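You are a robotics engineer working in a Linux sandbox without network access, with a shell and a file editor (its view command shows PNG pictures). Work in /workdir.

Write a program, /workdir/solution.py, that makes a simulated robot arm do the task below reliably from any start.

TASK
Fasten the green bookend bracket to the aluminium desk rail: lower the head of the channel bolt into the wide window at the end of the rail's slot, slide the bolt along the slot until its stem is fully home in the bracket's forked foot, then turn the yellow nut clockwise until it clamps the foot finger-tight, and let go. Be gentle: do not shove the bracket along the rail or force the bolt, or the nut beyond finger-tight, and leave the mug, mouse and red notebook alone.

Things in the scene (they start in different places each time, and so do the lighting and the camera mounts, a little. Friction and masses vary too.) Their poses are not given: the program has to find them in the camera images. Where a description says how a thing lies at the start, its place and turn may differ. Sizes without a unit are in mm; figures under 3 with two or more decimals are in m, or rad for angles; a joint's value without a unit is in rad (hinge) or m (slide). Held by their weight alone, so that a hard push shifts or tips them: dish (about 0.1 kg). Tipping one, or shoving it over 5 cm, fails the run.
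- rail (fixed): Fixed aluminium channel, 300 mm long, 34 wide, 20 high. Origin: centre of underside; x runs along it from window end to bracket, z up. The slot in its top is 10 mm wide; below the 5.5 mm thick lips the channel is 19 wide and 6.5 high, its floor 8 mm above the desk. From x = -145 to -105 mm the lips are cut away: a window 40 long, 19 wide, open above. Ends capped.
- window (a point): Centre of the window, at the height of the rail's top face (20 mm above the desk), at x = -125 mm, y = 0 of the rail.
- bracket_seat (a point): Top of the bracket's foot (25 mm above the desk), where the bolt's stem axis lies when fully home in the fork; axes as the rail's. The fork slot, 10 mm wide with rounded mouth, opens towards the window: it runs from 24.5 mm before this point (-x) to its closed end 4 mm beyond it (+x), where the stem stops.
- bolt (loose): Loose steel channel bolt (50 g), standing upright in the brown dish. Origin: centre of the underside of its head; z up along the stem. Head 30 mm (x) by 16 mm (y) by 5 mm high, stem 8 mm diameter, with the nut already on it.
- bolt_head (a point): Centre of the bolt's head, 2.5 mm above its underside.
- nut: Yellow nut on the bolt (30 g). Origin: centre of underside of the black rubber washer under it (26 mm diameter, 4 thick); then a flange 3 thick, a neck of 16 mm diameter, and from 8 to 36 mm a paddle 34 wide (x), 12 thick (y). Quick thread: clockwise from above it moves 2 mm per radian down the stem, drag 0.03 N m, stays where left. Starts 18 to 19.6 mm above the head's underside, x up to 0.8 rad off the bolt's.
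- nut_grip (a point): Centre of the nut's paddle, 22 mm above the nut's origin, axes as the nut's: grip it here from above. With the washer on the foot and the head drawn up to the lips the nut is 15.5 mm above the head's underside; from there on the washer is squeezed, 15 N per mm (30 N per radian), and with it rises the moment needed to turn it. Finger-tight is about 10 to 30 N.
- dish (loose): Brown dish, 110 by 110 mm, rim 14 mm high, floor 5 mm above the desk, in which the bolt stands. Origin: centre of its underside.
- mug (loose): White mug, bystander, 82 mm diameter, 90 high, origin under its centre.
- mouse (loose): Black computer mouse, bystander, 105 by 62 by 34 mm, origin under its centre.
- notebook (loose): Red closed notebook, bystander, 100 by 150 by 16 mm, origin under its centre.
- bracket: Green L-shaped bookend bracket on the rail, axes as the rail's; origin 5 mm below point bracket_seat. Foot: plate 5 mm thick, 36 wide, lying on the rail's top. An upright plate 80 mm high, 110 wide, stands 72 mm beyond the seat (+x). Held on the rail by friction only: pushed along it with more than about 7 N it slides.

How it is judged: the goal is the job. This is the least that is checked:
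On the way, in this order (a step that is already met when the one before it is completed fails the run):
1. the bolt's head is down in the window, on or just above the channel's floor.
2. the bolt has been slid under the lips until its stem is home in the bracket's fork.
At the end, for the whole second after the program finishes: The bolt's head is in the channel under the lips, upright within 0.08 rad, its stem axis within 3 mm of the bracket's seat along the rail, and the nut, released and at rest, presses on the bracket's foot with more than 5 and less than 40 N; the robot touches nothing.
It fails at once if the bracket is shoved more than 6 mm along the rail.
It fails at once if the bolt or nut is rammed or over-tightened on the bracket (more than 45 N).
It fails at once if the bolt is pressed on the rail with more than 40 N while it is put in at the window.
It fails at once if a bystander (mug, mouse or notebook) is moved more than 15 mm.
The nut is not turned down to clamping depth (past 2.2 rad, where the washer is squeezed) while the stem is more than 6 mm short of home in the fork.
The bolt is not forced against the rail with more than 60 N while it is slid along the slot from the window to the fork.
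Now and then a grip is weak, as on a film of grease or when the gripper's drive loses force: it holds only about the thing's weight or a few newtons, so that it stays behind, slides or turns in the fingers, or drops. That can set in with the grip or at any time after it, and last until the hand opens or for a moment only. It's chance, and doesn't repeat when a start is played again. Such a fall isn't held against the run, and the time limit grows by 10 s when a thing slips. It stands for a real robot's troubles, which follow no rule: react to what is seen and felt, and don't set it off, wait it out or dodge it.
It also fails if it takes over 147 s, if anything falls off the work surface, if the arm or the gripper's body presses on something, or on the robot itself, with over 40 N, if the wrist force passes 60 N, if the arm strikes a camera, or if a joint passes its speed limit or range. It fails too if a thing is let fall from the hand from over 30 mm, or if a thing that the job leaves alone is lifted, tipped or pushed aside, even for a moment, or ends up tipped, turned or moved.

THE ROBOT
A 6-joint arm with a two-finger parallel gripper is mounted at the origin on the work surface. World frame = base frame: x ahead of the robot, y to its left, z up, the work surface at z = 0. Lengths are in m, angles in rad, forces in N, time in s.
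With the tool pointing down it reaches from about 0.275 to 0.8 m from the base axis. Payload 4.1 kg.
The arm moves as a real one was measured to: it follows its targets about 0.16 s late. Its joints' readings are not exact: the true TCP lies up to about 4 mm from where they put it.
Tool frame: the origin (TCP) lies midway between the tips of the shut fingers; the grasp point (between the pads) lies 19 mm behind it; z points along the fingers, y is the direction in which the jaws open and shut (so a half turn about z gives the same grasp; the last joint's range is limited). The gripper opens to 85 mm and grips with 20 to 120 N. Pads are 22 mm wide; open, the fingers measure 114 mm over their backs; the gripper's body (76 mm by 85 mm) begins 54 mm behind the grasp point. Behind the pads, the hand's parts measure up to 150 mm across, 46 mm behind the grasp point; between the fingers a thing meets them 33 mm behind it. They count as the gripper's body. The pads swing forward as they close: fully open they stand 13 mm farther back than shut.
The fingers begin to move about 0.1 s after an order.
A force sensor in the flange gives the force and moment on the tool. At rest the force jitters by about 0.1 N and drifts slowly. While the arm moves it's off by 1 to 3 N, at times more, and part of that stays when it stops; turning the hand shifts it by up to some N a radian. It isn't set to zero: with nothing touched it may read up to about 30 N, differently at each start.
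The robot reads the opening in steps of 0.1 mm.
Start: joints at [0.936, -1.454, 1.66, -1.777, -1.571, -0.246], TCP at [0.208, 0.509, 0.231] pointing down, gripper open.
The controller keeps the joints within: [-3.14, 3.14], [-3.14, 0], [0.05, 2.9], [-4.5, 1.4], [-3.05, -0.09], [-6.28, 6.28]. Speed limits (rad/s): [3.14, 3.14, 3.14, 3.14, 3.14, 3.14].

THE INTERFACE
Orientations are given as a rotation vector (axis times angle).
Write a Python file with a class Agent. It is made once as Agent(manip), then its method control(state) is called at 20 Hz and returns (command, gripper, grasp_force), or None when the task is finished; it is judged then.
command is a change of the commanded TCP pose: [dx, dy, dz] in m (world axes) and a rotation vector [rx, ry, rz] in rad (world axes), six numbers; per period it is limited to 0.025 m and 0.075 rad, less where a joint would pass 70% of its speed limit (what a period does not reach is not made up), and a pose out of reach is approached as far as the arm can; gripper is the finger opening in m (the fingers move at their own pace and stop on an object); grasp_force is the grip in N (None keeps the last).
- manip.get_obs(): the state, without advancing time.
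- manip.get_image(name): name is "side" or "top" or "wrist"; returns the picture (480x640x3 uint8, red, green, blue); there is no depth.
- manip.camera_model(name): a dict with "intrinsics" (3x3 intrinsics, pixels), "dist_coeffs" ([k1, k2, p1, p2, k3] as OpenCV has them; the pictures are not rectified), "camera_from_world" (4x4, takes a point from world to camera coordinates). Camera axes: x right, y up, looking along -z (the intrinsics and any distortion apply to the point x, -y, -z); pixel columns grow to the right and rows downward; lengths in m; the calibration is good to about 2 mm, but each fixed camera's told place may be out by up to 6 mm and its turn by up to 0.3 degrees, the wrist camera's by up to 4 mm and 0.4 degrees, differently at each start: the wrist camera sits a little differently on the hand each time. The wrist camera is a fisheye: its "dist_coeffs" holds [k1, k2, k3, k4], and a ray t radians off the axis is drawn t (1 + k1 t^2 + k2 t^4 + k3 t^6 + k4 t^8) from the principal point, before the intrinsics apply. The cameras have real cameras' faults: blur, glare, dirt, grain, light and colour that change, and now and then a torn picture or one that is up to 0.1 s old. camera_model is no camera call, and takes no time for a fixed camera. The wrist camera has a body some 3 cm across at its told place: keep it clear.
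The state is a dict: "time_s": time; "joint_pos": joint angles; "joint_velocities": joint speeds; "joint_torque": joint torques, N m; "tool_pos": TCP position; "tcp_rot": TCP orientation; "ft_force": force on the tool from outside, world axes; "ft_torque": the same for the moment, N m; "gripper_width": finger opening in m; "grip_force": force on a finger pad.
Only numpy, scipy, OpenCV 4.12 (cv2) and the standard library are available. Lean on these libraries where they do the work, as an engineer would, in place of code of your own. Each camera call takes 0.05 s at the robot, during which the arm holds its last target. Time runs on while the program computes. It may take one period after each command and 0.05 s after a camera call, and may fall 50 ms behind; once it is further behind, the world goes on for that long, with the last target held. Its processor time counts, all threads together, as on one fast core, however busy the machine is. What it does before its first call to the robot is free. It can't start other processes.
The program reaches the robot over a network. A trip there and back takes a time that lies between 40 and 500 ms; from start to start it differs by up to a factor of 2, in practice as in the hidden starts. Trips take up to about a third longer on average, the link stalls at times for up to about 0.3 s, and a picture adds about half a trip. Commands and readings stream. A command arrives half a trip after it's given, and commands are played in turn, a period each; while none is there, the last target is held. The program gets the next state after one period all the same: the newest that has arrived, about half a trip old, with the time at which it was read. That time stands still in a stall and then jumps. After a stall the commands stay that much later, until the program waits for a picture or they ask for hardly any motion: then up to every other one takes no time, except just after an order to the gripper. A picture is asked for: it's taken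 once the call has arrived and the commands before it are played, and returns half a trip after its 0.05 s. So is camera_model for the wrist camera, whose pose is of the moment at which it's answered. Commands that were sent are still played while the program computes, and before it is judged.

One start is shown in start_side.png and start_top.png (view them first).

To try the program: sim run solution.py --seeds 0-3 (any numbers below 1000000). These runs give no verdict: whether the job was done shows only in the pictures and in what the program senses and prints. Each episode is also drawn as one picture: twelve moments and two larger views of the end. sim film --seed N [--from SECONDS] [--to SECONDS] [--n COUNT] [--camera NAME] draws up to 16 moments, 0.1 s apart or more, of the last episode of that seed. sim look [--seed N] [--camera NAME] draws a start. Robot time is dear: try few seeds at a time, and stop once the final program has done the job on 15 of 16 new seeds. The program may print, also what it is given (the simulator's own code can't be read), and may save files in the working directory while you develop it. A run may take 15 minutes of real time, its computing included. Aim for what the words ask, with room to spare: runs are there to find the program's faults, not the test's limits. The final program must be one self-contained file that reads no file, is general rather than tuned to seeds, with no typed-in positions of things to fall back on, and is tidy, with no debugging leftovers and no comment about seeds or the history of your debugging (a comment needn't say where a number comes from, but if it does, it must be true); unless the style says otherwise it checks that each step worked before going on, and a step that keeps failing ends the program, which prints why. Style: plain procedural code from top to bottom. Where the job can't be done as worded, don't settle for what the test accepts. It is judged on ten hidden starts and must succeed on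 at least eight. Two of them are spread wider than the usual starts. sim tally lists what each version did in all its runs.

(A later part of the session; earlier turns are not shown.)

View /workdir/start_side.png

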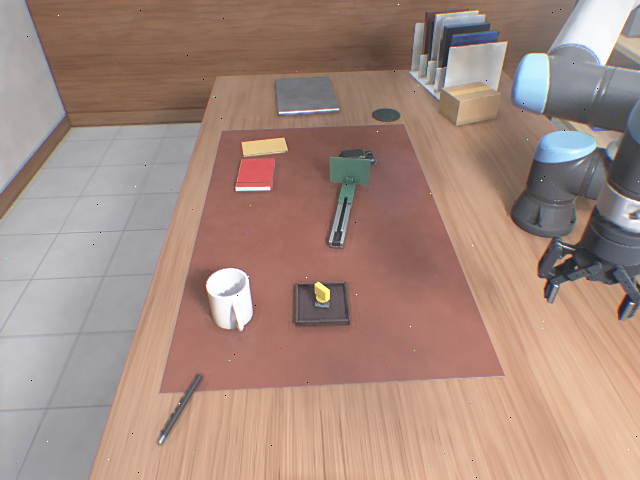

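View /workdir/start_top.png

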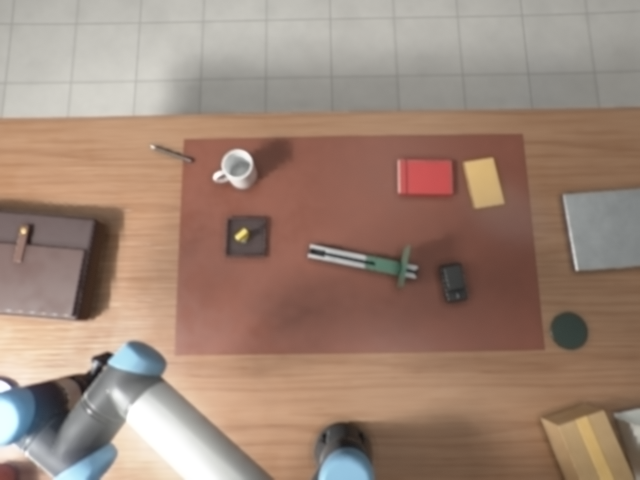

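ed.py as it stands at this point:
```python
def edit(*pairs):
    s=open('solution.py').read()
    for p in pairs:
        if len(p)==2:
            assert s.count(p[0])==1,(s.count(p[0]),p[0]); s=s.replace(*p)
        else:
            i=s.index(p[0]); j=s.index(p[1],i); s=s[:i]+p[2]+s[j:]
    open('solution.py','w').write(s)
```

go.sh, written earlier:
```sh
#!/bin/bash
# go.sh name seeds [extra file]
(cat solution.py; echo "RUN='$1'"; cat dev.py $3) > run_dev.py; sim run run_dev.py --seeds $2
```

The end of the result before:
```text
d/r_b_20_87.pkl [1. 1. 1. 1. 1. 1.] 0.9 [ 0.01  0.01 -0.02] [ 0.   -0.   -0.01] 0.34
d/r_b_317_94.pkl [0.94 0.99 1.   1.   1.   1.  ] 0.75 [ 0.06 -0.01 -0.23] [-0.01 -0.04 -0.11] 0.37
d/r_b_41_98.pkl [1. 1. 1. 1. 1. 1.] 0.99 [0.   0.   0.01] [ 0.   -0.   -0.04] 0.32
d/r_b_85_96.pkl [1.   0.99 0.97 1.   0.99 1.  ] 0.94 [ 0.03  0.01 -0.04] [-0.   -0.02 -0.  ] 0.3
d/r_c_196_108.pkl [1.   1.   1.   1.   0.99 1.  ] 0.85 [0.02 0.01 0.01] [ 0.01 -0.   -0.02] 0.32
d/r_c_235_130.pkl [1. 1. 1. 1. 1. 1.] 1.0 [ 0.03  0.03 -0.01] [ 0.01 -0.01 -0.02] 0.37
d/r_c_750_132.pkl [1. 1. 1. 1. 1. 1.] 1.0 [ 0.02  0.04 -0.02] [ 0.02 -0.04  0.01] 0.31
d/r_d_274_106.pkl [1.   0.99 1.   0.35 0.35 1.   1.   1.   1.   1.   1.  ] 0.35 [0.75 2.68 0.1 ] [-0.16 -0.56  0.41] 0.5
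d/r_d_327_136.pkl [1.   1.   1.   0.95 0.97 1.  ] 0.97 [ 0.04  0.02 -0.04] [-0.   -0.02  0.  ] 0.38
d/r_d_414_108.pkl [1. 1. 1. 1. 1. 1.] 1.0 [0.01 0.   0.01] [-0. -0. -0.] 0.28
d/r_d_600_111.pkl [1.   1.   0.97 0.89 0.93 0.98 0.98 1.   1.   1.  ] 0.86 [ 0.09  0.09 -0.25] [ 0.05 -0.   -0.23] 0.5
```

```bash
cd /workdir; (echo "WHERE,N,K,WIDTH='carry_to_window',50,2,0.0122"; cat inj_mix.py) > i5.py; ./go.sh e 14 i4.py; ./go.sh e 11 i5.py
```

```text
seed 14: ran (98.3 s, 0.45 s of it while the program computed)
  peaks (forces smoothed over 0.04 s; joint_speed as a share of its limit): {'wrist_N': 13.57, 'joint_speed': 0.4}
  printed:
    22.1 measure_rail [659.28  48.02   0.06] -1.343 [32.55 -1.17  1.49] views 3 3 [1.   1.   1.   0.98 0.98 1.   0.96]
    29.3 measure_nut [-361.74  -10.58   20.4 ] [-0.   -0.    1.25] out short 361.56 turn 0.55 Q 0.9255319148936164 mount [-2.29  2.95  0.61]
    35.1 grip twist 0.590 -3.5
    43.9 lower_into_window FAILED
    Trouble: the nut has slipped in the fingers.
    51.0 measure_nut [-158.24    2.87   25.31] [-0.   -0.    1.21] in short 158.16 turn 0.58 Q 0.8285714285714283 mount [-2.29  2.95  0.61]
    56.6 grip twist 0.590 -2.8
    83.2 slide_home short 0.16 side 0.00
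    90.9 tighten [-0.94 -0.27  0.87] M 0.141 turn 2.82
    96.1 measure_nut [-0.62  0.13 23.25] [ 0.   -0.    2.12] in short 0.53 turn 2.82 Q 0.8787878787878787 mount [-2.29  2.95  0.61]
    Fastened: the stem is 0.5 mm from the seat, the nut turned to 2.82 rad with 0.16 N m.
    hold [0.0, 0.2, -4.3, -4.2, 0.1] minQ 0.83 /workdir/d/r_e_327_96.pkl
seed 14 drawn, picture: /workdir/pics/film_21_14.png
1 run
seed 11: ran (102.42 s, 0.45 s of it while the program computed)
  peaks (forces smoothed over 0.04 s; joint_speed as a share of its limit): {'wrist_N': 6.74, 'joint_speed': 0.4}
  printed:
    21.0 measure_rail [629.62 -58.22  -0.99] -1.84 [ 8.07 -0.96  0.63] views 3 3 [1.   0.99 1.   1.   0.99 1.   0.97]
    27.8 measure_nut [-246.29 -183.25   21.8 ] [-0.   -0.    1.48] out short 245.42 turn -0.18 Q 0.8484848484848485 mount [-1.66  3.94  1.69]
    32.8 grip twist 0.214 -2.5
    36.4 carry_to_window FAILED
    Trouble: the nut has slipped out of the fingers.
    41.4 measure_nut [-195.5   -99.48   17.95] [0.   0.   1.24] out short 195.01 turn 0.06 Q 0.8247422680412371 mount [-1.66  3.94  1.69]
    47.0 grip twist 0.217 -2.9
    63.6 lower_into_window floor err 0.13
    87.3 slide_home short 0.22 side 0.02
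    95.5 tighten [-1.29  0.02 -0.43] M 0.132 turn 2.82
    100.5 measure_nut [-0.49 -0.12 23.28] [ 0.   -0.    1.64] in short 0.41 turn 2.80 Q 0.8787878787878787 mount [-1.66  3.94  1.69]
    Fastened: the stem is 0.4 mm from the seat, the nut turned to 2.80 rad with 0.16 N m.
    hold [0.1, 0.3, 0.1, 0.1] minQ 0.82 /workdir/d/r_e_274_100.pkl
seed 11 drawn, picture: /workdir/pics/film_22_11.png
1 run
```

```bash
cd /workdir; sed -n 1,125p solution.py; echo ......; sed -n '/^def fit/,$p' solution.py | head -330
```

```bash
cd /workdir; sed -n '/^def fit/,$p' solution.py | tail -n +331; awk 'length>120' solution.py; wc -l solution.py
```

```text
"""Fasten the bookend bracket to the desk rail with the channel bolt.

The top camera finds things roughly. Edge models fitted to wrist pictures then give their poses, and the
wrist camera's true place on the hand. Contact moves are guarded by the force sensor. Whenever the hand
has let go, the bolt is measured anew and the job goes on from the state in which it is found.

Functions that take robot time are generators: they yield one command per period.
"""
from itertools import product
from types import SimpleNamespace

import cv2
import numpy as np
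from numpy.linalg import inv, norm
from scipy.optimize import least_squares
from scipy.spatial.transform import Rotation

MM = 1e-3
DT = 0.05
UP = np.array([0.0, 0.0, 1.0])
FLIP = np.diag([1.0, -1.0, -1.0, 1.0])

# Rail: heights above the desk, and places along it.
FLOOR, RAIL_TOP, FOOT_TOP = 8 * MM, 20 * MM, 25 * MM
HEADROOM = 1.5 * MM
WINDOW = -125 * MM

# Thread. A "twist" is the nut's clockwise angle from the bolt's head, a "turn" its angle from the rail.
LEAD = 2 * MM
HEAD_PLAY = 0.1                     # the head turns this far before the channel's walls stop it
CLAMP_TWIST = 2.05                  # the washer begins to be squeezed
TIGHT_TURN = HEAD_PLAY + CLAMP_TWIST + 20 / 30      # 20 N at 30 N per radian
DRAG = 0.03
MAX_MOMENT = 0.25

# Hand.
WIDE, HALF_OPEN, AJAR = 85 * MM, 52 * MM, 32 * MM
GRIP_FORCE = 40.0
GRIP_HEIGHT = 12 * MM               # TCP above the nut's origin
LOOK_HEIGHT = 85 * MM               # the open fingers pass over the mug
RAIL_LOOK_HEIGHT = 55 * MM
SENSOR_ARM = 0.25                   # force sensor to the bolt's stem
YIELD_RATE = np.array([0.11, 0.11, 0.05]) * MM      # per second and newton

ATTEMPTS = 8
LAST_START = 135.0                  # no attempt is begun after this time

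robot = SimpleNamespace()
scene = SimpleNamespace()


class Trouble(Exception):
    """A step did not work."""


def require(condition, why):
    if not condition:
        raise Trouble(why)


# ---------------------------------------------------------------- geometry

def frame(pos, rotvec=(0, 0, 0)):
    T = np.eye(4)
    T[:3, :3] = Rotation.from_rotvec(rotvec).as_matrix()
    T[:3, 3] = pos
    return T


def flat(pos, yaw):
    return frame(pos, (0, 0, yaw))


def apply(T, pts):
    return np.asarray(pts, float) @ T[:3, :3].T + T[:3, 3]


def yaw_of(T):
    return np.arctan2(T[1, 0], T[0, 0])


def nearest(angle, to, period=np.pi):
    """The equivalent of an angle that lies nearest to another."""
    return angle + period * np.round((to - angle) / period)


def at_height(pos, z):
    return np.array([pos[0], pos[1], z])


def box(half_x, half_y, z0, z1):
    return np.array(list(product((-half_x, half_x), (-half_y, half_y), (z0, z1)))) * MM


def disc(radius, z0, z1):
    angles = np.arange(20) * np.pi / 10
    return np.array([(radius * np.cos(a), radius * np.sin(a), z) for a in angles for z in (z0, z1)]) * MM


PADDLE, FLANGE, WASHER, HEAD = box(17, 6, 8, 36), disc(13, 4, 7), disc(13, 0, 7), box(15, 8, 0, 5)
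PADDLE_CORE, FLANGE_CORE = box(16, 5, 9, 35), disc(12, 5, 6)    # under a rounded skin of 1 mm
NUT_MIDDLE = np.array([0, 0, 19 * MM])


def nut_over_head(twist):
    return 19.6 * MM - LEAD * twist


def nut_height(twist, lift):
    """Height of the nut with the bolt in the channel, its head lifted off the floor if it is free to be.
    Once it clamps, the nut sinks by only a part of the thread's travel."""
    free = FLOOR + lift + nut_over_head(twist)
    drawn_up = FLOOR + HEADROOM + nut_over_head(twist)
    return max(free, FOOT_TOP) if drawn_up > FOOT_TOP else FOOT_TOP - 0.75 * (FOOT_TOP - drawn_up)


# ---------------------------------------------------------------- pictures

def project(lens, C, pts):
    """Pixels of points, C taking them to camera coordinates."""
    p = apply(FLIP @ C, pts).reshape(-1, 1, 3)
    K, D, zero = lens["intrinsics"], np.asarray(lens["dist_coeffs"], float), np.zeros(3)
    model = cv2.fisheye if len(D) == 4 else cv2
    return model.projectPoints(p, zero, zero, K, D)[0][:, 0]

......
def fit(things, calibrate=False):
    """Fit the things' poses to their views, and the camera's mount too if asked.
    Returns the worst view's share of edge points that fit."""
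    def place(x):
        for thing, d in zip(things, x[:7 * len(things)].reshape(-1, 7)):
            thing.pose = thing.guess @ frame(*(d[:6] * thing.spread).reshape(2, 3))
            thing.skin = thing.nominal_skin + d[6] * 0.2 * MM
        if calibrate:
            robot.mount = robot.told_mount @ frame(x[-6:-3] * 2.5 * MM, x[-3:] * 0.005)

    def errors(thing, m):
        uv = project(robot.lens, to_camera(m.view, thing.pose), m.pts)
        return np.sum((m.uv - uv) * m.normals, 1) - thing.skin * m.scale

    def residuals(x):
        place(x)
        e = np.concatenate([errors(thing, m)[m.seen] for thing, m in matches])
        return np.r_[0.5 * np.arcsinh(e / 0.5), x]

    x = np.zeros(7 * len(things) + 6 * calibrate)
    for reach in (8, 6, 3, 2, 2):
        matches = [(thing, match(thing, view, reach, search=reach == 8)) for thing in things for view in thing.views]
        x = least_squares(residuals, x, method="lm", x_scale="jac", ftol=1e-3).x
        place(x)
    return min(m.weights @ (m.seen & (abs(errors(thing, m)) < 1.2)) for thing, m in matches)


def measure_twist(nut):
    """The twist at which the edges of the bolt's head, where it shows under the nut, fit best."""
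    def contrast(twist):
        head = apply(flat((0, 0, -nut_over_head(twist)), twist), HEAD)
        total = 0.0
        for view, solid in product(nut.views, (head, head[1::2])):
            C = to_camera(view, nut.pose)
            pts, normals = silhouette(C, solid, [PADDLE, WASHER])
            if len(pts):
                sides = across(view.img, project(robot.lens, C, pts), normals, (-1, 1))
                total += np.sqrt(norm(sides[:, 0] - sides[:, 1], axis=1)).sum() / (len(pts) + 5)
        return total
    rough = max(np.arange(-0.3, 1.3, 0.08), key=contrast)
    twists = rough + np.linspace(-0.12, 0.12, 13)
    scores = np.array([contrast(twist) for twist in twists])
    return np.average(twists, weights=np.maximum(scores - np.median(scores), 1e-9))


def paddle_end(view):
    """How far, in pixels, the paddle's near end is seen from where it should be in the hand."""
    pts = [(x * MM, y * MM, 8 * MM) for x in (-17, 17) for y in range(-3, 4)]
    uv = min(np.split(project(robot.lens, inv(robot.mount) @ robot.nut_in_hand, pts), 2), key=lambda p: p[0, 1])
    offset, drop = edge_offsets(view, "yellow", uv, np.tile((0.0, -1.0), (len(uv), 1)), 16)
    return np.median(offset) if np.median(drop) > 2.5 else np.inf


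# ---------------------------------------------------------------- moving and feeling

def hand_at(pos, yaw, pitch):
    """Fingers down, turned by the yaw and leant about the jaws' axis by the pitch."""
    return flat(pos, yaw) @ frame((0, 0, 0), (0, pitch, 0)) @ FLIP


def hand_pose():
    return hand_at(robot.pos, robot.yaw, robot.pitch)


def step(shift=(0, 0, 0), yaw=0.0, pitch=0.0):
    """Send one period's command, and keep track of a nut in the hand."""
    before = hand_pose()[:3, :3]
    robot.pos, robot.yaw, robot.pitch = robot.pos + shift, robot.yaw + yaw, robot.pitch + pitch
    rotvec = Rotation.from_matrix(hand_pose()[:3, :3] @ before.T).as_rotvec()
    yield np.r_[shift, rotvec], robot.opening, GRIP_FORCE
    if robot.holding:
        robot.holding = robot.states[-1]["gripper_width"] > 8 * MM
        require(robot.holding, "the nut has slipped out of the fingers")
        scene.nut_at = at_height(robot.states[-1]["tool_pos"], 0.035)


def wait(seconds):
    for _ in range(round(seconds / DT)):
        yield from step()


def move(pos, yaw=None, pitch=0.0, speed=0.25, spin=1.3):
    shift, turn, lean = pos - robot.pos, 0.0 if yaw is None else yaw - robot.yaw, pitch - robot.pitch
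    periods = int(max(norm(shift) / speed, np.hypot(turn, lean) / spin) / DT) + 1
    shares = np.convolve(np.ones(periods), np.hanning(12)[1:-1])
    for share in shares / shares.sum():
        yield from step(shift * share, turn * share, lean * share)


def settle():
    """Wait until the readings show the arm at rest at its target, as near as a load lets it come."""
    for _ in range(50):
        yield from step()
        old, new = robot.states[-5], robot.states[-1]
        still = norm(new["tool_pos"] - old["tool_pos"]) < 0.03 * MM and new["time_s"] - old["time_s"] > 0.1
        if still and norm(new["tool_pos"] - robot.pos) < 0.4 * MM and abs(read_yaw(new) - robot.yaw) < 0.003:
            return


def look():
    yield from wait(0.55)
    return make_view(robot.manip.get_image("wrist"), hand_pose())


def close_fingers():
    robot.opening = 0.0
    for _ in range(50):
        yield from step()
        widths = [s["gripper_width"] for s in robot.states[-4:]]
        if np.ptp(widths) < 0.3 * MM and robot.states[-4]["grip_force"] > 0.5:
            break
    robot.holding = widths[-1] > 8 * MM
    require(robot.holding, "the fingers closed on nothing")


def paddle_pinched():
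    return 9 * MM < robot.states[-1]["gripper_width"] < 14 * MM


def read_yaw(state):
    return nearest(yaw_of(frame(state["tool_pos"], state["tcp_rot"])), robot.yaw, 2 * np.pi)


def raw_wrench(state):
    return np.r_[state["ft_force"], state["ft_torque"]]


def wrench(count):
    """The mean of the last readings, less the part of the sensor's offset that goes with the yaw."""
    return np.mean([raw_wrench(s) - robot.offset_at(read_yaw(s)) for s in robot.states[-count:]], 0)


def tare():
    yield from settle()
    yield from wait(0.2)
    robot.zero = wrench(7)


def load(count=3):
    """Force on the bolt and moment about the vertical. Sideways force is taken from the moments, being quieter."""
    _, _, fz, mx, my, mz = wrench(count) - robot.zero
    return np.array([-my / SENSOR_ARM, mx / SENSOR_ARM, fz]), mz


def give_way(force):
    """One period's shift that eases the force on the bolt."""
    slack = np.array([0.4, 0.4, 1.5])
    return np.clip(force - np.clip(force, -slack, slack), -10, 10) * YIELD_RATE * DT


def feel(shift, speed, limit, guided=False):
    """Move until a force opposes the move; the TCP's place then, or None if none did. The command never runs
    far ahead of the readings, which bounds the push however late they are. A guided move yields sideways."""
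    left = norm(shift)
    way = shift / max(left, 1e-9)
    stalled = 0
    while stalled < 3 / DT:
        force, _ = load()
        reading = robot.states[-1]["tool_pos"]
        if -force @ way > limit:
            return reading.copy()
        ahead = (robot.pos - reading) @ way
        if left < 1e-9 and ahead < 0.6 * speed:
            return None
        advance = np.clip(0.85 * speed - ahead, 0, min(speed * DT, left))
        left -= advance
        stalled = stalled + 1 if advance < 0.1 * speed * DT else 0
        ease = give_way(force) * guided
        yield from step(way * advance + ease - way * (ease @ way))
    return robot.states[-1]["tool_pos"].copy()


# ---------------------------------------------------------------- the steps of the job

def survey():
    """Take top pictures until two in a row agree, as a torn one would not."""
    last = None
    for _ in range(8):
        found = spot_from_top(robot.manip.get_image("top"), robot.manip.camera_model("top"))
        if found and last and norm(found[0] - last[0]) < 0.01 and abs(found[2] - last[2]).max() < 0.07:
            scene.nut_at, scene.mug_at, scene.rough_bracket = found
            return
        last = found
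    raise Trouble("the top camera does not show the nut and the rail")


def rail_view(pos, yaw, thing):
    """Add a picture from this hand pose to the thing's views, unless glare or a tear spoils every try."""
    yield from move(pos, yaw, spin=1.1)
    for _ in range(3):
        view = yield from look()
        if fit([model(thing.pose, thing.edges, "grey", [view])]) > 0.65:
            thing.views.append(view)
            return
        yield from move(pos, robot.yaw - 0.2)


def measure_rail():
    """Look at the window and the fork along and across the rail. The half turn over the seat also
    shows how the force sensor's offset changes over the turn that will tighten the nut."""
    rough = scene.rough_bracket
    for back, aside in ((0.15, 0), (0.19, -0.4), (0.12, 0.4)):
        yield from move(apply(rough, (-back, 0, 0.15)), yaw_of_rail(rough) + np.pi + aside)
        found = spot_rail((yield from look()), rough)
        if found:
            break
    require(found, "the rail's window and the fork are not seen")
    pose, scene.seat_x = found
    scene.rail = model(pose, rail_edges, "grey", [])
    scene.fork = model(pose @ frame((scene.seat_x, 0, 0)), fork_edges, "grey", [])
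    over_window, over_seat = apply(pose, [(WINDOW, 0, RAIL_LOOK_HEIGHT), (scene.seat_x, 0, RAIL_LOOK_HEIGHT)])
    yaw, beside = yaw_of_rail(pose), -15 * MM * pose[:3, 1]

    robot.opening = AJAR
    yield from rail_view(over_window, yaw + np.pi, scene.rail)
    yield from rail_view(over_seat, yaw + np.pi, scene.fork)
    first = len(robot.states)
    yield from rail_view(over_seat + beside, yaw + np.pi / 2, scene.fork)
    yield from rail_view(over_seat, yaw, scene.fork)
    yield from wait(0.2)
    states = robot.states[first:]
    yield from rail_view(over_window, yaw, scene.rail)
    yield from rail_view(over_window + beside, yaw + np.pi / 2, scene.rail)
    yield from move(at_height(over_window, LOOK_HEIGHT))

    require(min(len(scene.rail.views), len(scene.fork.views)) >= 2, "the rail's edges cannot be made out")
    require(fit([scene.rail, scene.fork], calibrate=True) > 0.5, "the pictures of the rail disagree")
    turned = np.array([nearest(read_yaw(s), yaw + np.pi / 2, 2 * np.pi) - yaw for s in states])
    curve = np.polyfit(turned, [raw_wrench(s) for s in states], 6)
    robot.offset_at = lambda y: np.polyval(curve, np.clip(y - yaw, turned.min(), turned.max()))


def yaw_of_rail(pose):
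    return nearest(yaw_of(pose), -np.pi / 2, 2 * np.pi)


def home_yaw():
    """The hand's yaw with the paddle along the rail, from which the turn is counted."""
    return yaw_of_rail(scene.rail.pose) + np.pi


def channel():
    """The rail's centre line at desk height: the window, the seat, and the direction from one to the other."""
    window = apply(scene.rail.pose, (WINDOW, 0, 0))
    seat = at_height(scene.fork.pose[:3, 3], window[2])
    return window, seat, (seat - window) / norm(seat - window)


def measure_nut(view_count):
    """Find the nut's pose from several sides, passing over those from which it does not show well."""
    sweep = 1.2 if robot.yaw < home_yaw() - 0.4 else -1.2
    robot.opening, views = WIDE, []
    for yaw in robot.yaw + sweep * np.arange(4):
        yield from move(at_height(scene.nut_at, LOOK_HEIGHT), yaw)
        view = yield from look()
        if spot_nut(view, scene.nut_at):
            views.append(view)
            scene.nut_at = triangulate([view], [view.nut_pixels.mean(0)], scene.nut_at)
        if len(views) == view_count:
            break
    require(len(views) >= 2, "the nut is not seen")

    upright = [flat((0, 0, 0), yaw) for yaw in np.arange(20) * np.pi / 20]
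    nut = model(rough_nut_pose(views, scene.nut_at, upright), nut_edges, "yellow", views, skin=MM)
    quality = fit([nut])
    if quality < 0.7 and scene.bolt_moved:
        fallen = [flat((0, 0, 0), heading) @ frame((0, 0, 0), (0, tilt, 0)) @ flat((0, 0, 0), roll)
                  for heading, tilt, roll in product(np.arange(24) * np.pi / 12, (0.4, 1.35, 1.75),
                                                     np.arange(6) * np.pi / 6)]
        other = model(rough_nut_pose(views, scene.nut_at, fallen), nut_edges, "yellow", views, tilt=0.2, skin=MM)
        other_quality = fit([other])
        if other_quality > quality:
            nut, quality = other, other_quality
    require(quality > 0.5, "the pictures of the nut disagree")
    scene.nut_at = apply(nut.pose, NUT_MIDDLE)
    return nut


def short_of_seat(pos):
    _, seat, along = channel()
    return (seat - at_height(pos, seat[2])) @ along


def in_channel(nut):
    window, seat, along = channel()
    x, y, z = apply(inv(flat(window, np.arctan2(along[1], along[0]))), nut.pose[:3, 3])
    return (-8 * MM < x < norm(seat - window) + 8 * MM and abs(y) < 3 * MM and 20 * MM < z < 31 * MM
            and tilt_of(nut) < 0.12)


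def tilt_of(nut):
    return np.arccos(min(nut.pose[2, 2], 1.0))


def turn_of(nut):
    """The turn of a nut in the channel. The paddle shows it to a half turn; the hand's last turn settles the rest."""
    return nearest(home_yaw() - yaw_of(nut.pose), (scene.turn + scene.twist) / 2 + 0.5)


def is_fastened(nut):
    return (scene.clamp_moment > 0 and in_channel(nut) and abs(short_of_seat(nut.pose[:3, 3])) < 2 * MM
            and abs(turn_of(nut) - scene.turn) < 0.2)


def grip(nut):
    inside = in_channel(nut)
    yaw = home_yaw() - turn_of(nut) if inside else nearest(yaw_of(nut.pose), home_yaw() - 0.4)
    target = at_height(apply(nut.pose, (0, 0, 22 * MM)), nut.pose[2, 3] + GRIP_HEIGHT)
    robot.opening = AJAR
    yield from move(at_height(target, LOOK_HEIGHT), yaw)
    yield from move(target, speed=0.07)
    robot.nut_in_hand = inv(hand_pose()) @ nut.pose
    for _ in range(3):
        view = yield from look()
        robot.paddle_end = paddle_end(view)
        if abs(robot.paddle_end) < 10:
            break
    require(abs(robot.paddle_end) < 10, "the paddle is not between the fingers as expected")
    if not inside:
        nut.views.append(view)
        scene.turn = scene.twist = measure_twist(nut)
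    yield from tare()
    yield from close_fingers()
    require(paddle_pinched(), "the fingers did not close flat on the paddle")


def check_hold():
    """The paddle must show where it was when it was gripped. A second picture rules out a torn one."""
    for _ in range(2):
        view = yield from look()
```

```text
        if paddle_pinched() and abs(paddle_end(view) - robot.paddle_end) < 3:
            return
    raise Trouble("the nut has slipped in the fingers")


def carry_to_window(nut):
    """Carry the bolt low, round the mug if that is near the way, and line its head up with the window."""
    window, _, along = channel()
    start = robot.pos.copy()
    head_to_tcp = GRIP_HEIGHT + nut_over_head(scene.twist)
    z = max(window[2] + RAIL_TOP + head_to_tcp + 10 * MM, start[2] + 10 * MM)
    goal = at_height(window + 1.5 * MM * along, z)
    robot.ground = start[2] - 3 * MM
    yield from move(at_height(start, z), speed=0.06)
    yield from check_hold()

    way = (goal - start)[:2]
    closest = start[:2] + way * np.clip((scene.mug_at - start[:2]) @ way / (way @ way + 1e-9), 0, 1)
    gap = closest - scene.mug_at
    stops = [goal]
    if norm(gap) < 0.11 and min(norm(closest - start[:2]), norm(closest - goal[:2])) > 0.02:
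        stops.insert(0, at_height(scene.mug_at + gap / norm(gap) * 0.125, z))
    robot.ground = window[2] + FLOOR + head_to_tcp - 4 * MM
    for stop in stops:
        yield from move(stop, home_yaw() - scene.twist, speed=0.12, spin=1.0)
    yield from check_hold()


def lower_into_window():
    """Lower the head to the channel's floor. If it meets the rail's top, try a little beside or turned."""
    window, _, along = channel()
    above, yaw = robot.pos.copy(), robot.yaw
    floor = window[2] + FLOOR + nut_over_head(scene.twist) + GRIP_HEIGHT
    yield from tare()
    for side, turn in ((0, 0), (0, 0.12), (0, -0.12), (1.2, 0), (-1.2, 0), (0, 0.24), (0, -0.24)):
        if side or turn:
            yield from move(at_height(above + side * MM * np.cross(UP, along), robot.pos[2]), yaw + turn)
        touch = yield from feel((floor + 3 * MM - robot.pos[2]) * UP, 2.3 * MM, 3.5, guided=True)
        if touch is None or touch[2] < floor + 5 * MM:
            break
        yield from move(at_height(robot.pos, touch[2] + 2 * MM))
        yield from check_hold()
    if touch is None:
        touch = yield from feel(-7.5 * MM * UP, 1.2 * MM, 3, guided=True)
    require(touch is not None and abs(touch[2] - floor) < 5 * MM, "the head has not met the channel's floor")
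    robot.ground = None
    yield from move(at_height(robot.pos, touch[2] + HEADROOM / 2))


def float_in_channel():
    """Raise a bolt gripped in the channel off its floor and, if it has yet to be slid, onto the centre line."""
    twist = max(home_yaw() - robot.yaw - HEAD_PLAY, scene.twist)
    z = robot.pos[2] + nut_height(twist, HEADROOM / 2) - nut_height(twist, 0)
    _, seat, along = channel()
    short = short_of_seat(robot.pos)
    yield from move(at_height(seat - along * short if short > 5 * MM else robot.pos, z))


def slide_home():
    """Slide along the slot, slowly where something could catch, until the stem touches the end of the fork."""
    window, seat, along = channel()
    length = norm(seat - window)
    legs = ((length - 18 * MM, 3.5 * MM, 8), (42 * MM, 20 * MM, 5), (28 * MM, 4 * MM, 3), (9 * MM, 10 * MM, 3),
            (2.5 * MM, 3.5 * MM, 3))
    for short, speed, limit in legs:
        distance = short_of_seat(robot.pos) - short
        if distance > 0 and (yield from feel(along * distance, speed, limit, guided=True)) is not None:
            yield from move(robot.pos - along * ((robot.pos - robot.states[-1]["tool_pos"]) @ along + MM))
            raise Trouble("the bolt caught on its way along the slot")
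    yield from tare()
    touch = yield from feel(along * (short_of_seat(robot.pos) + 3 * MM), 0.7 * MM, 1.2)
    require(touch is not None, "the stem has not met the end of the fork")
    yield from move(robot.pos + along * ((touch - robot.pos) @ along - 0.35 * MM))
    require(short_of_seat(touch) < 2 * MM, "the stem stopped away from the seat")
    yield from check_hold()
    yield from tare()


def tighten():
    """Turn the nut clockwise, following it down the thread and keeping the stem lightly home in the fork."""
    def height(turn):
        return nut_height(max(turn - HEAD_PLAY, scene.twist), HEADROOM / 2)

    scene.turn = home_yaw() - robot.yaw
    goal = np.clip(scene.turn + 0.12, TIGHT_TURN, TIGHT_TURN + 0.2)      # moving, so that the moment shows
    preload, moment = 1.2 * channel()[2], 0.0
    while scene.turn < goal - 1e-6 and moment < MAX_MOMENT:
        force, moment = load()[0], load(10)[1]
        require(paddle_pinched(), "the paddle has turned in the fingers")
        require(norm(force) < 20, "the nut binds")
        rate = 0.4 if scene.turn < CLAMP_TWIST else 0.25
        lag = read_yaw(robot.states[-1]) - robot.yaw
        turn = np.clip(rate - lag, 0, min(rate * DT, goal - scene.turn))
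        sink = height(scene.turn + turn) - height(scene.turn)
        yield from step(sink * UP + give_way(force + preload), -turn)
        scene.turn += turn
    for command in settle():
        yield command
        moment = max(moment, load(10)[1])
    require(scene.turn > CLAMP_TWIST + 0.3 and moment > DRAG + 0.03, "the nut's moment does not show a clamp")
    scene.clamp_moment = moment


def has_room(hand):
    """Whether a leaning hand is within reach, and clear of the mug and the bracket's upright."""
    balls = apply(hand, [(0, 0, -0.075), (0, 0, -0.16), (0, 0, -0.26), robot.mount[:3, 3]])
    radii = np.array([0.065, 0.055, 0.075, 0.025])
    upright = apply(scene.fork.pose, [(0.072, y, 0) for y in (-0.04, 0, 0.04)])
    for place, radius in [(scene.mug_at, 0.06)] + [(p[:2], 0.02) for p in upright]:
        aside = np.maximum(norm(balls[:, :2] - place, axis=1) - radius, 0)
        if np.any(np.hypot(aside, np.maximum(balls[:, 2] - 0.105, 0)) < radii):
            return False
    return 0.3 < norm(balls[2, :2]) < 0.77


def stand_up(nut):
    """Grip a fallen bolt with the hand leaning over its nut, lean the other way, and stand it where it first stood."""
    stem, tilt = nut.pose[:3, 2], tilt_of(nut)
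    yaw = nearest(np.arctan2(-stem[1], -stem[0]), home_yaw() - 0.4, 2 * np.pi)
    target = apply(nut.pose, (0, 0, GRIP_HEIGHT + 2 * MM))
    stand = scene.first_stand + (GRIP_HEIGHT + 2 * MM) * UP
    turns = sorted(home_yaw() + np.arange(-4, 4) * np.pi / 4, key=lambda y: abs(y - yaw))
    plans = [(share * tilt, end_yaw) for share, end_yaw in product((0.5, 0.4, 0.3), [yaw] + turns)
             if has_room(hand_at(target, yaw, -share * tilt)) and has_room(hand_at(stand, end_yaw, (1 - share) * tilt))]
    require(plans, "there is no room to stand the fallen bolt up")
    lean, end_yaw = plans[0]

    robot.opening = HALF_OPEN
    yield from move(at_height(target, LOOK_HEIGHT + 0.02), yaw)
    yield from move(target + 25 * MM * UP, pitch=-lean, speed=0.1, spin=1.0)
    yield from tare()
    touch = yield from feel(-25 * MM * UP, 3.5 * MM, 3)
    if touch is not None:
        yield from move(touch + 3 * MM * UP, pitch=-lean)
        require(touch[2] < target[2] + 4 * MM, "something is in the fingers' way")
    yield from close_fingers()
    yield from move(robot.pos + 0.05 * UP, pitch=-lean, speed=0.06)
    yield from move(stand + 0.035 * UP, end_yaw, tilt - lean, speed=0.15, spin=1.0)
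    yield from move(stand + 8 * MM * UP, pitch=robot.pitch, speed=0.06)
    yield from tare()
    robot.ground = stand[2] - 10 * MM


def let_go():
    """Set the bolt down if it still hangs in the hand, going no lower than robot.ground; open and withdraw."""
    if robot.holding and robot.ground is not None:
        robot.holding = False
        yield from feel(min(robot.ground - robot.pos[2], 0) * UP, 2.3 * MM, 4)
    robot.holding, robot.ground = False, None
    if robot.opening == 0:
        robot.opening = AJAR if robot.states[-1]["gripper_width"] < 16 * MM else HALF_OPEN
        for _ in range(50):
            yield from step()
            if robot.states[-1]["gripper_width"] > robot.opening - 5 * MM:
                break
    yield from move(at_height(robot.pos, LOOK_HEIGHT), pitch=robot.pitch, speed=0.12)


def fasten(nut):
    """Take the job from the state in which the bolt is found to its end."""
    inside = in_channel(nut)
    if not scene.bolt_moved:
        scene.first_stand = nut.pose[:3, 3]
    scene.clamp_moment, scene.bolt_moved = 0.0, True
    if not inside and tilt_of(nut) > 0.1:
        yield from stand_up(nut)
        return
    yield from grip(nut)
    if inside:
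        yield from float_in_channel()
    else:
        yield from carry_to_window(nut)
        yield from lower_into_window()
    if home_yaw() - robot.yaw < 1.3:
        yield from slide_home()
    require(short_of_seat(robot.pos) < 2.5 * MM, "the stem is not home in the fork")
    yield from tighten()


def job():
    state = robot.states[-1]
    robot.pos, robot.pitch = np.array(state["tool_pos"]), 0.0
    robot.yaw = yaw_of(frame(state["tool_pos"], state["tcp_rot"]))
    robot.opening, robot.holding, robot.ground = WIDE, False, None
    robot.lens = robot.manip.camera_model("wrist")
    robot.mount = robot.told_mount = inv(robot.lens["camera_from_world"] @ hand_pose())
    scene.bolt_moved, scene.clamp_moment, scene.twist, scene.turn = False, 0.0, 0.4, 0.4
    try:
        survey()
        yield from measure_rail()
    except Trouble as why:
        print(f"Giving up: {why}.")
        return

    for _ in range(ATTEMPTS):
        if robot.states[-1]["time_s"] > LAST_START:
            break
        try:
            nut = yield from measure_nut(2 if scene.bolt_moved else 3)
            if is_fastened(nut):
                print(f"Fastened: the stem is {abs(short_of_seat(nut.pose[:3, 3])) / MM:.1f} mm from the seat, "
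                      f"the nut turned to {turn_of(nut):.2f} rad with {scene.clamp_moment:.2f} N m.")
                return
            if scene.clamp_moment:
                print("Trouble: the nut is not as the hand left it.")
            yield from fasten(nut)
        except Trouble as why:
            print(f"Trouble: {why}.")
        yield from let_go()
    print("The nut is tightened, but there is no time or attempt left to check it." if scene.clamp_moment
          else "Giving up: the troubles above have used up the attempts or the time.")


class Agent:
    def __init__(self, manip):
        robot.manip, robot.states = manip, []
        self.commands = job()

    def control(self, state):
        robot.states.append({key: np.asarray(value, float) for key, value in state.items()})
        return next(self.commands, None)
946 solution.py
```

```bash
cd /workdir; python3 - <<'E'
from ed import edit
edit(
("# force sensor to the bolt's stem","# roughly, from the force sensor to the bolt's stem"),
("    model = cv2.fisheye if len(D) == 4 else cv2\n    return model.projectPoints","    return (cv2.fisheye if len(D) == 4 else cv2).projectPoints"),
("def carry_to_window(nut):","def carry_to_window():"),
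("carry_to_window(nut)","carry_to_window()"),
('''    """Add a picture from this hand pose to the thing's views, unless glare or a tear spoils every try."""''','''    """Add a picture from this hand pose to the thing's views; False if glare or a tear spoils every try."""'''),
("            thing.views.append(view)\n            return\n        yield from move(pos, robot.yaw - 0.2)\n","            thing.views.append(view)\n            return True\n        yield from move(pos, robot.yaw - 0.2)\n    return False\n"),
("    rough = scene.rough_bracket\n","    rough = scene.rough_bracket\n    robot.opening, robot.mount = WIDE, robot.told_mount\n"),
("    yield from rail_view(over_seat, yaw, scene.fork)\n","    fork_end_seen = yield from rail_view(over_seat, yaw, scene.fork)\n"),
("    yield from rail_view(over_window, yaw, scene.rail)\n","    window_end_seen = yield from rail_view(over_window, yaw, scene.rail)\n"),
('''    require(min(len(scene.rail.views), len(scene.fork.views)) >= 2, "the rail's edges''','''    require(fork_end_seen and window_end_seen and min(len(scene.rail.views), len(scene.fork.views)) >= 2,
            "the rail's edges'''),
("def survey():","def rail_view",'''def survey():
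    """Take top pictures until two in a row agree, as a torn one would not; whether any did."""
    last = None
    for _ in range(8):
        found = spot_from_top(robot.manip.get_image("top"), robot.manip.camera_model("top"))
        if found and last and norm(found[0] - last[0]) < 0.01 and abs(found[2] - last[2]).max() < 0.07:
            scene.nut_at, scene.mug_at, scene.rough_bracket = found
            return True
        last = found
    return False


'''),
("    try:\n        survey()","    for _ in range(ATTEMPTS):",'''    if not survey():
        print("Giving up: the top camera does not show the nut and the rail.")
        return

    for _ in range(2):
        try:
            yield from measure_rail()
            break
        except Trouble as why:
            print(f"Trouble: {why}.")
    else:
        print("Giving up: the rail cannot be measured.")
        return

'''),
("    robot.mount = robot.told_mount = inv(robot.lens","    robot.told_mount = inv(robot.lens"),
('''AJAR if robot.states[-1]["gripper_width"] < 16 * MM else HALF_OPEN''','''max(AJAR, robot.states[-1]["gripper_width"] + 16 * MM)'''),
("    length = norm(seat - window)\n","    if 0" if 0 else "    for short, speed, limit in legs:",'''    # Each leg: how far short of the seat it ends, its speed, and the force that stops it.
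    legs = ((norm(seat - window) - 18 * MM, 3.5 * MM, 8),       # head under the lips, stem into the slot
            (42 * MM, 20 * MM, 5),
            (28 * MM, 4 * MM, 3),                               # washer over the tips of the fork
            (9 * MM, 10 * MM, 3),
            (2.5 * MM, 3.5 * MM, 3))
'''),
("    if home_yaw() - robot.yaw < 1.3:\n","    if home_yaw() - robot.yaw < 1.3:        # a nut turned further was already being tightened at the seat\n"),
("    goal = np.clip(scene.turn + 0.12, TIGHT_TURN, TIGHT_TURN + 0.2)      # moving, so that the moment shows\n","    # A nut found nearly tight is still turned a little, so that its moment shows.\n    goal = np.clip(scene.turn + 0.12, TIGHT_TURN, TIGHT_TURN + 0.2)\n"),
)
E
python3 -c "import solution"; sim run solution.py --seeds 100-103
```

```text
seed 100: ran (101.36 s, 0.42 s of it while the program computed)
  peaks (forces smoothed over 0.04 s; joint_speed as a share of its limit): {'wrist_N': 9.0, 'joint_speed': 0.4}
  printed:
    Fastened: the stem is 0.4 mm from the seat, the nut turned to 2.82 rad with 0.16 N m.
seed 101: ran (93.22 s, 0.3 s of it while the program computed)
  peaks (forces smoothed over 0.04 s; joint_speed as a share of its limit): {'wrist_N': 6.03, 'joint_speed': 0.41}
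  printed:
    Fastened: the stem is 0.3 mm from the seat, the nut turned to 2.80 rad with 0.15 N m.
seed 102: ran (96.54 s, 0.42 s of it while the program computed)
  peaks (forces smoothed over 0.04 s; joint_speed as a share of its limit): {'wrist_N': 8.97, 'joint_speed': 0.4}
  printed:
    Fastened: the stem is 0.3 mm from the seat, the nut turned to 2.81 rad with 0.14 N m.
seed 103: ran (93.04 s, 0.41 s of it while the program computed)
  peaks (forces smoothed over 0.04 s; joint_speed as a share of its limit): {'wrist_N': 8.59, 'joint_speed': 0.41}
  printed:
    Fastened: the stem is 0.3 mm from the seat, the nut turned to 2.82 rad with 0.14 N m.
seed 100 drawn, picture: /workdir/pics/film_26_100.png
seed 101 drawn, picture: /workdir/pics/film_26_101.png
seed 102 drawn, picture: /workdir/pics/film_26_102.png
seed 103 drawn, picture: /workdir/pics/film_26_103.png
4 run
```

View /workdir/pics/film_26_100.png

```bash
cd /workdir; sim run solution.py --seeds 104-109
```

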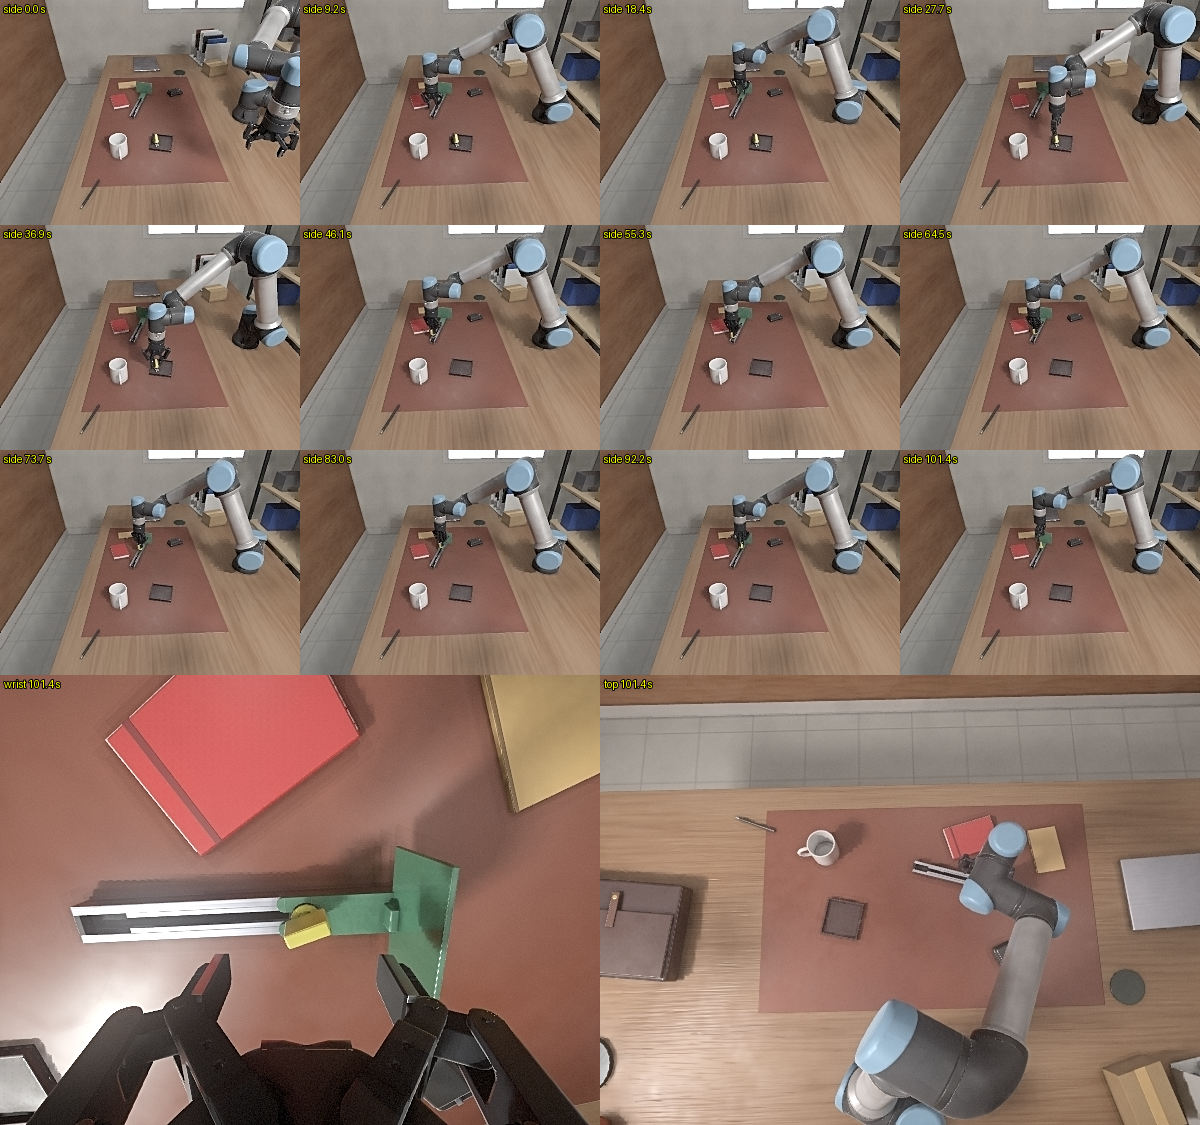

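```text
seed 104: ran (92.01 s, 0.34 s of it while the program computed)
  peaks (forces smoothed over 0.04 s; joint_speed as a share of its limit): {'wrist_N': 8.47, 'joint_speed': 0.4}
  printed:
    Fastened: the stem is 0.5 mm from the seat, the nut turned to 2.81 rad with 0.15 N m.
seed 105: ran (95.51 s, 0.33 s of it while the program computed)
  peaks (forces smoothed over 0.04 s; joint_speed as a share of its limit): {'wrist_N': 7.96, 'joint_speed': 0.41}
  printed:
    Fastened: the stem is 0.3 mm from the seat, the nut turned to 2.80 rad with 0.19 N m.
seed 106: ran (94.02 s, 0.28 s of it while the program computed)
  peaks (forces smoothed over 0.04 s; joint_speed as a share of its limit): {'wrist_N': 6.01, 'joint_speed': 0.4}
  printed:
    Fastened: the stem is 0.2 mm from the seat, the nut turned to 2.83 rad with 0.16 N m.
seed 107: ran (94.33 s, 0.49 s of it while the program computed)
  peaks (forces smoothed over 0.04 s; joint_speed as a share of its limit): {'wrist_N': 9.71, 'joint_speed': 0.4}
  printed:
    Fastened: the stem is 0.7 mm from the seat, the nut turned to 2.81 rad with 0.11 N m.
seed 108: ran (90.97 s, 0.22 s of it while the program computed)
  peaks (forces smoothed over 0.04 s; joint_speed as a share of its limit): {'wrist_N': 8.05, 'joint_speed': 0.4}
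  printed:
    Fastened: the stem is 0.0 mm from the seat, the nut turned to 2.81 rad with 0.16 N m.
seed 109: ran (91.78 s, 0.49 s of it while the program computed)
  peaks (forces smoothed over 0.04 s; joint_speed as a share of its limit): {'wrist_N': 9.05, 'joint_speed': 0.4}
  printed:
    Fastened: the stem is 0.6 mm from the seat, the nut turned to 2.83 rad with 0.20 N m.
seed 104 drawn, picture: /workdir/pics/film_32_104.png
seed 105 drawn, picture: /workdir/pics/film_32_105.png
seed 106 drawn, picture: /workdir/pics/film_32_106.png
seed 107 drawn, picture: /workdir/pics/film_32_107.png
seed 108 drawn, picture: /workdir/pics/film_32_108.png
seed 109 drawn, picture: /workdir/pics/film_32_109.png
6 run
```

```bash
cd /workdir; sim run solution.py --seeds 110-115
```

```text
seed 110: ran (87.83 s, 0.41 s of it while the program computed)
  peaks (forces smoothed over 0.04 s; joint_speed as a share of its limit): {'wrist_N': 8.59, 'joint_speed': 0.41}
  printed:
    Fastened: the stem is 0.7 mm from the seat, the nut turned to 2.80 rad with 0.16 N m.
seed 111: ran (98.64 s, 0.41 s of it while the program computed)
  peaks (forces smoothed over 0.04 s; joint_speed as a share of its limit): {'wrist_N': 9.24, 'joint_speed': 0.4}
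  printed:
    Fastened: the stem is 0.2 mm from the seat, the nut turned to 2.81 rad with 0.14 N m.
seed 112: ran (94.38 s, 0.47 s of it while the program computed)
  peaks (forces smoothed over 0.04 s; joint_speed as a share of its limit): {'wrist_N': 10.74, 'joint_speed': 0.4}
  printed:
    Fastened: the stem is 0.8 mm from the seat, the nut turned to 2.81 rad with 0.15 N m.
seed 113: ran (98.17 s, 0.33 s of it while the program computed)
  peaks (forces smoothed over 0.04 s; joint_speed as a share of its limit): {'wrist_N': 11.18, 'joint_speed': 0.4}
  printed:
    Fastened: the stem is 0.4 mm from the seat, the nut turned to 2.81 rad with 0.15 N m.
seed 114: ran (98.51 s, 0.36 s of it while the program computed)
  peaks (forces smoothed over 0.04 s; joint_speed as a share of its limit): {'wrist_N': 8.76, 'joint_speed': 0.4}
  printed:
    Fastened: the stem is 1.0 mm from the seat, the nut turned to 2.82 rad with 0.13 N m.
seed 115: ran (99.04 s, 0.44 s of it while the program computed)
  peaks (forces smoothed over 0.04 s; joint_speed as a share of its limit): {'wrist_N': 8.86, 'joint_speed': 0.4}
  printed:
    Fastened: the stem is 0.2 mm from the seat, the nut turned to 2.80 rad with 0.15 N m.
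seed 110 drawn, picture: /workdir/pics/film_38_110.png
seed 111 drawn, picture: /workdir/pics/film_38_111.png
seed 112 drawn, picture: /workdir/pics/film_38_112.png
seed 113 drawn, picture: /workdir/pics/film_38_113.png
seed 114 drawn, picture: /workdir/pics/film_38_114.png
seed 115 drawn, picture: /workdir/pics/film_38_115.png
6 run
```

```bash
cd /workdir; python3 - <<'E'
import cv2,glob,numpy as np
T=[]
for s in range(100,116):
    im=cv2.imread(glob.glob(f'pics/film_*_{s}.png')[0])
    a,b=im[0:225,0:300],im[450:675,900:1200]
    d=cv2.absdiff(a,b)
    t=np.hstack([cv2.resize(np.clip(d[50:200,60:240].astype(int)*3,0,255).astype(np.uint8),(240,200)),im[825:1025,190:430]])
    cv2.putText(t,str(s),(3,195),0,.6,(0,255,255),2); T.append(t)
cv2.imwrite('m.png',np.vstack([np.hstack(T[i:i+4]) for i in range(0,16,4)]))
E
sim tally; grep -n -i "seed\|debug\|open(" solution.py
```

View /workdir/m.png

```text
versions 1-1: 1 runs
version 2, p1.py: 3 runs, on seeds 1-3; peak wrist force 1 N, highest fall 0 mm, largest shift of a thing to be left alone 0 mm
version 3, p2.py: 1 runs, on seeds 1; peak wrist force 10 N, highest fall 0 mm, largest shift of a thing to be left alone 0 mm
version 4, run_dev.py: 4 runs, on seeds 2-5; peak wrist force 32 N, highest fall 0 mm, largest shift of a thing to be left alone 0 mm
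version 5, run_dev.py: 4 runs, on seeds 2,4,6-7; peak wrist force 13 N, highest fall 0 mm, largest shift of a thing to be left alone 0 mm
version 6, run_dev.py: 3 runs, on seeds 8-10; peak wrist force 12 N, highest fall 17 mm, largest shift of a thing to be left alone 0 mm
version 7, run_dev.py: 1 runs, on seeds 11; peak wrist force 7 N, highest fall 0 mm, largest shift of a thing to be left alone 0 mm
version 8, run_dev.py: 1 runs, on seeds 12; peak wrist force 8 N, highest fall 0 mm, largest shift of a thing to be left alone 0 mm
version 9, run_dev.py: 1 runs, on seeds 13; peak wrist force 7 N, highest fall 0 mm, largest shift of a thing to be left alone 0 mm
version 10, run_dev.py: 1 runs, on seeds 14; peak wrist force 55 N, highest fall 6 mm, largest shift of a thing to be left alone 0 mm
version 11, run_dev.py: 1 runs, on seeds 14; peak wrist force 14 N, highest fall 13 mm, largest shift of a thing to be left alone 0 mm
version 12, run_dev.py: 1 runs, on seeds 11; peak wrist force 7 N, highest fall 21 mm, largest shift of a thing to be left alone 0 mm
version 13, solution.py as it stands: 16 runs, on seeds 100-115; peak wrist force 11 N, highest fall 0 mm, largest shift of a thing to be left alone 0 mm
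```

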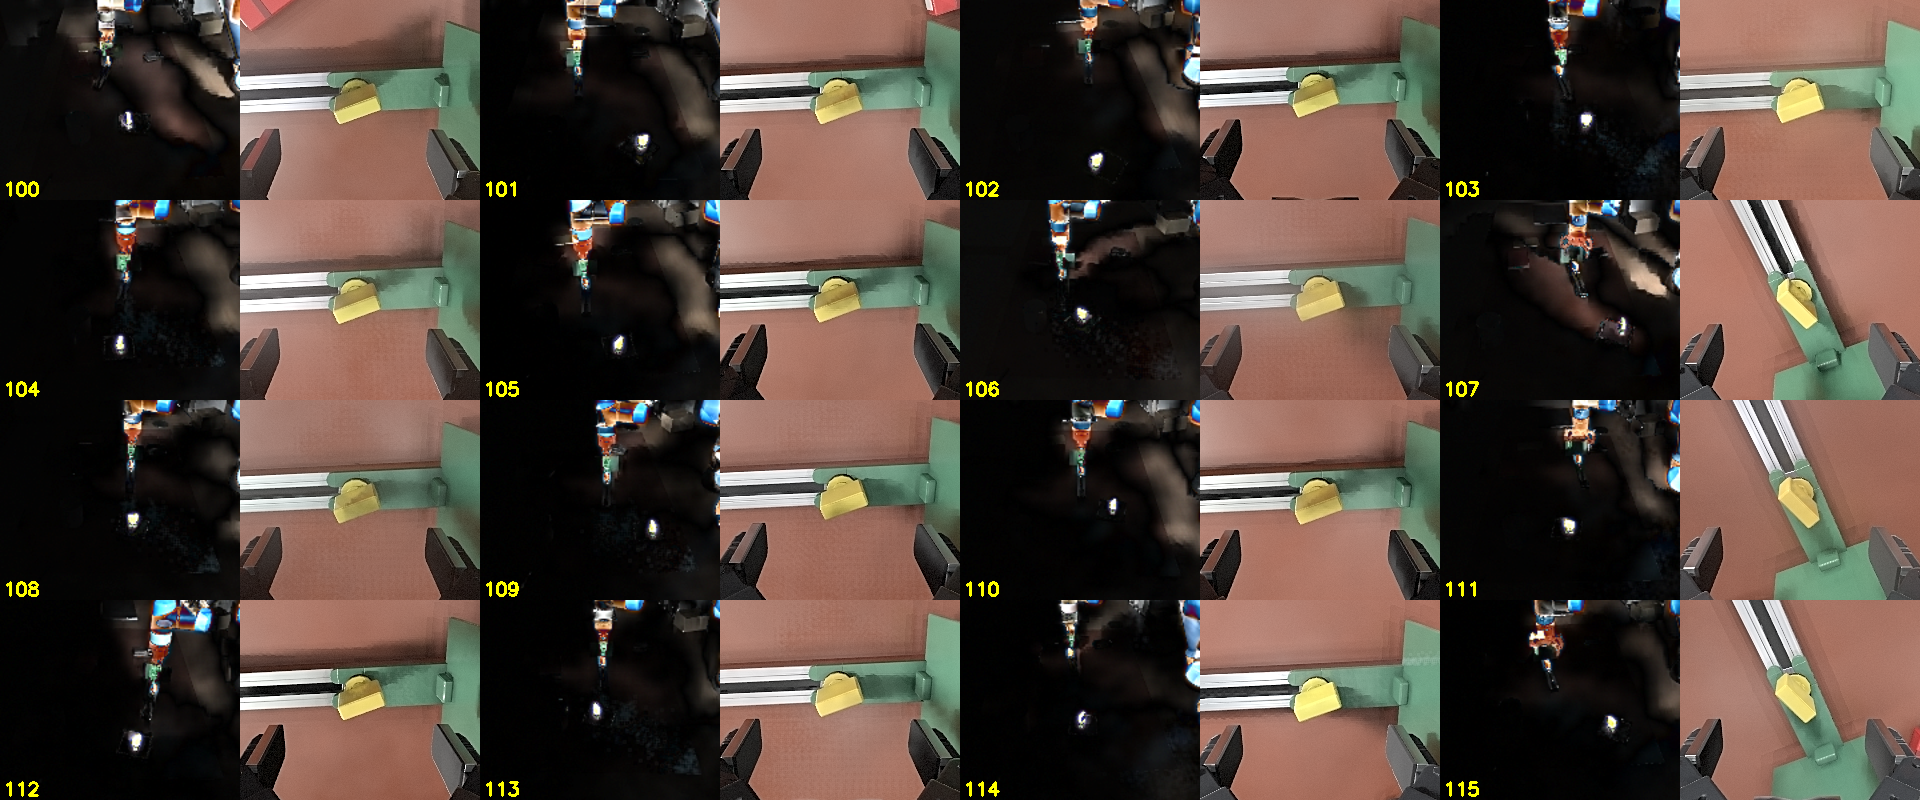

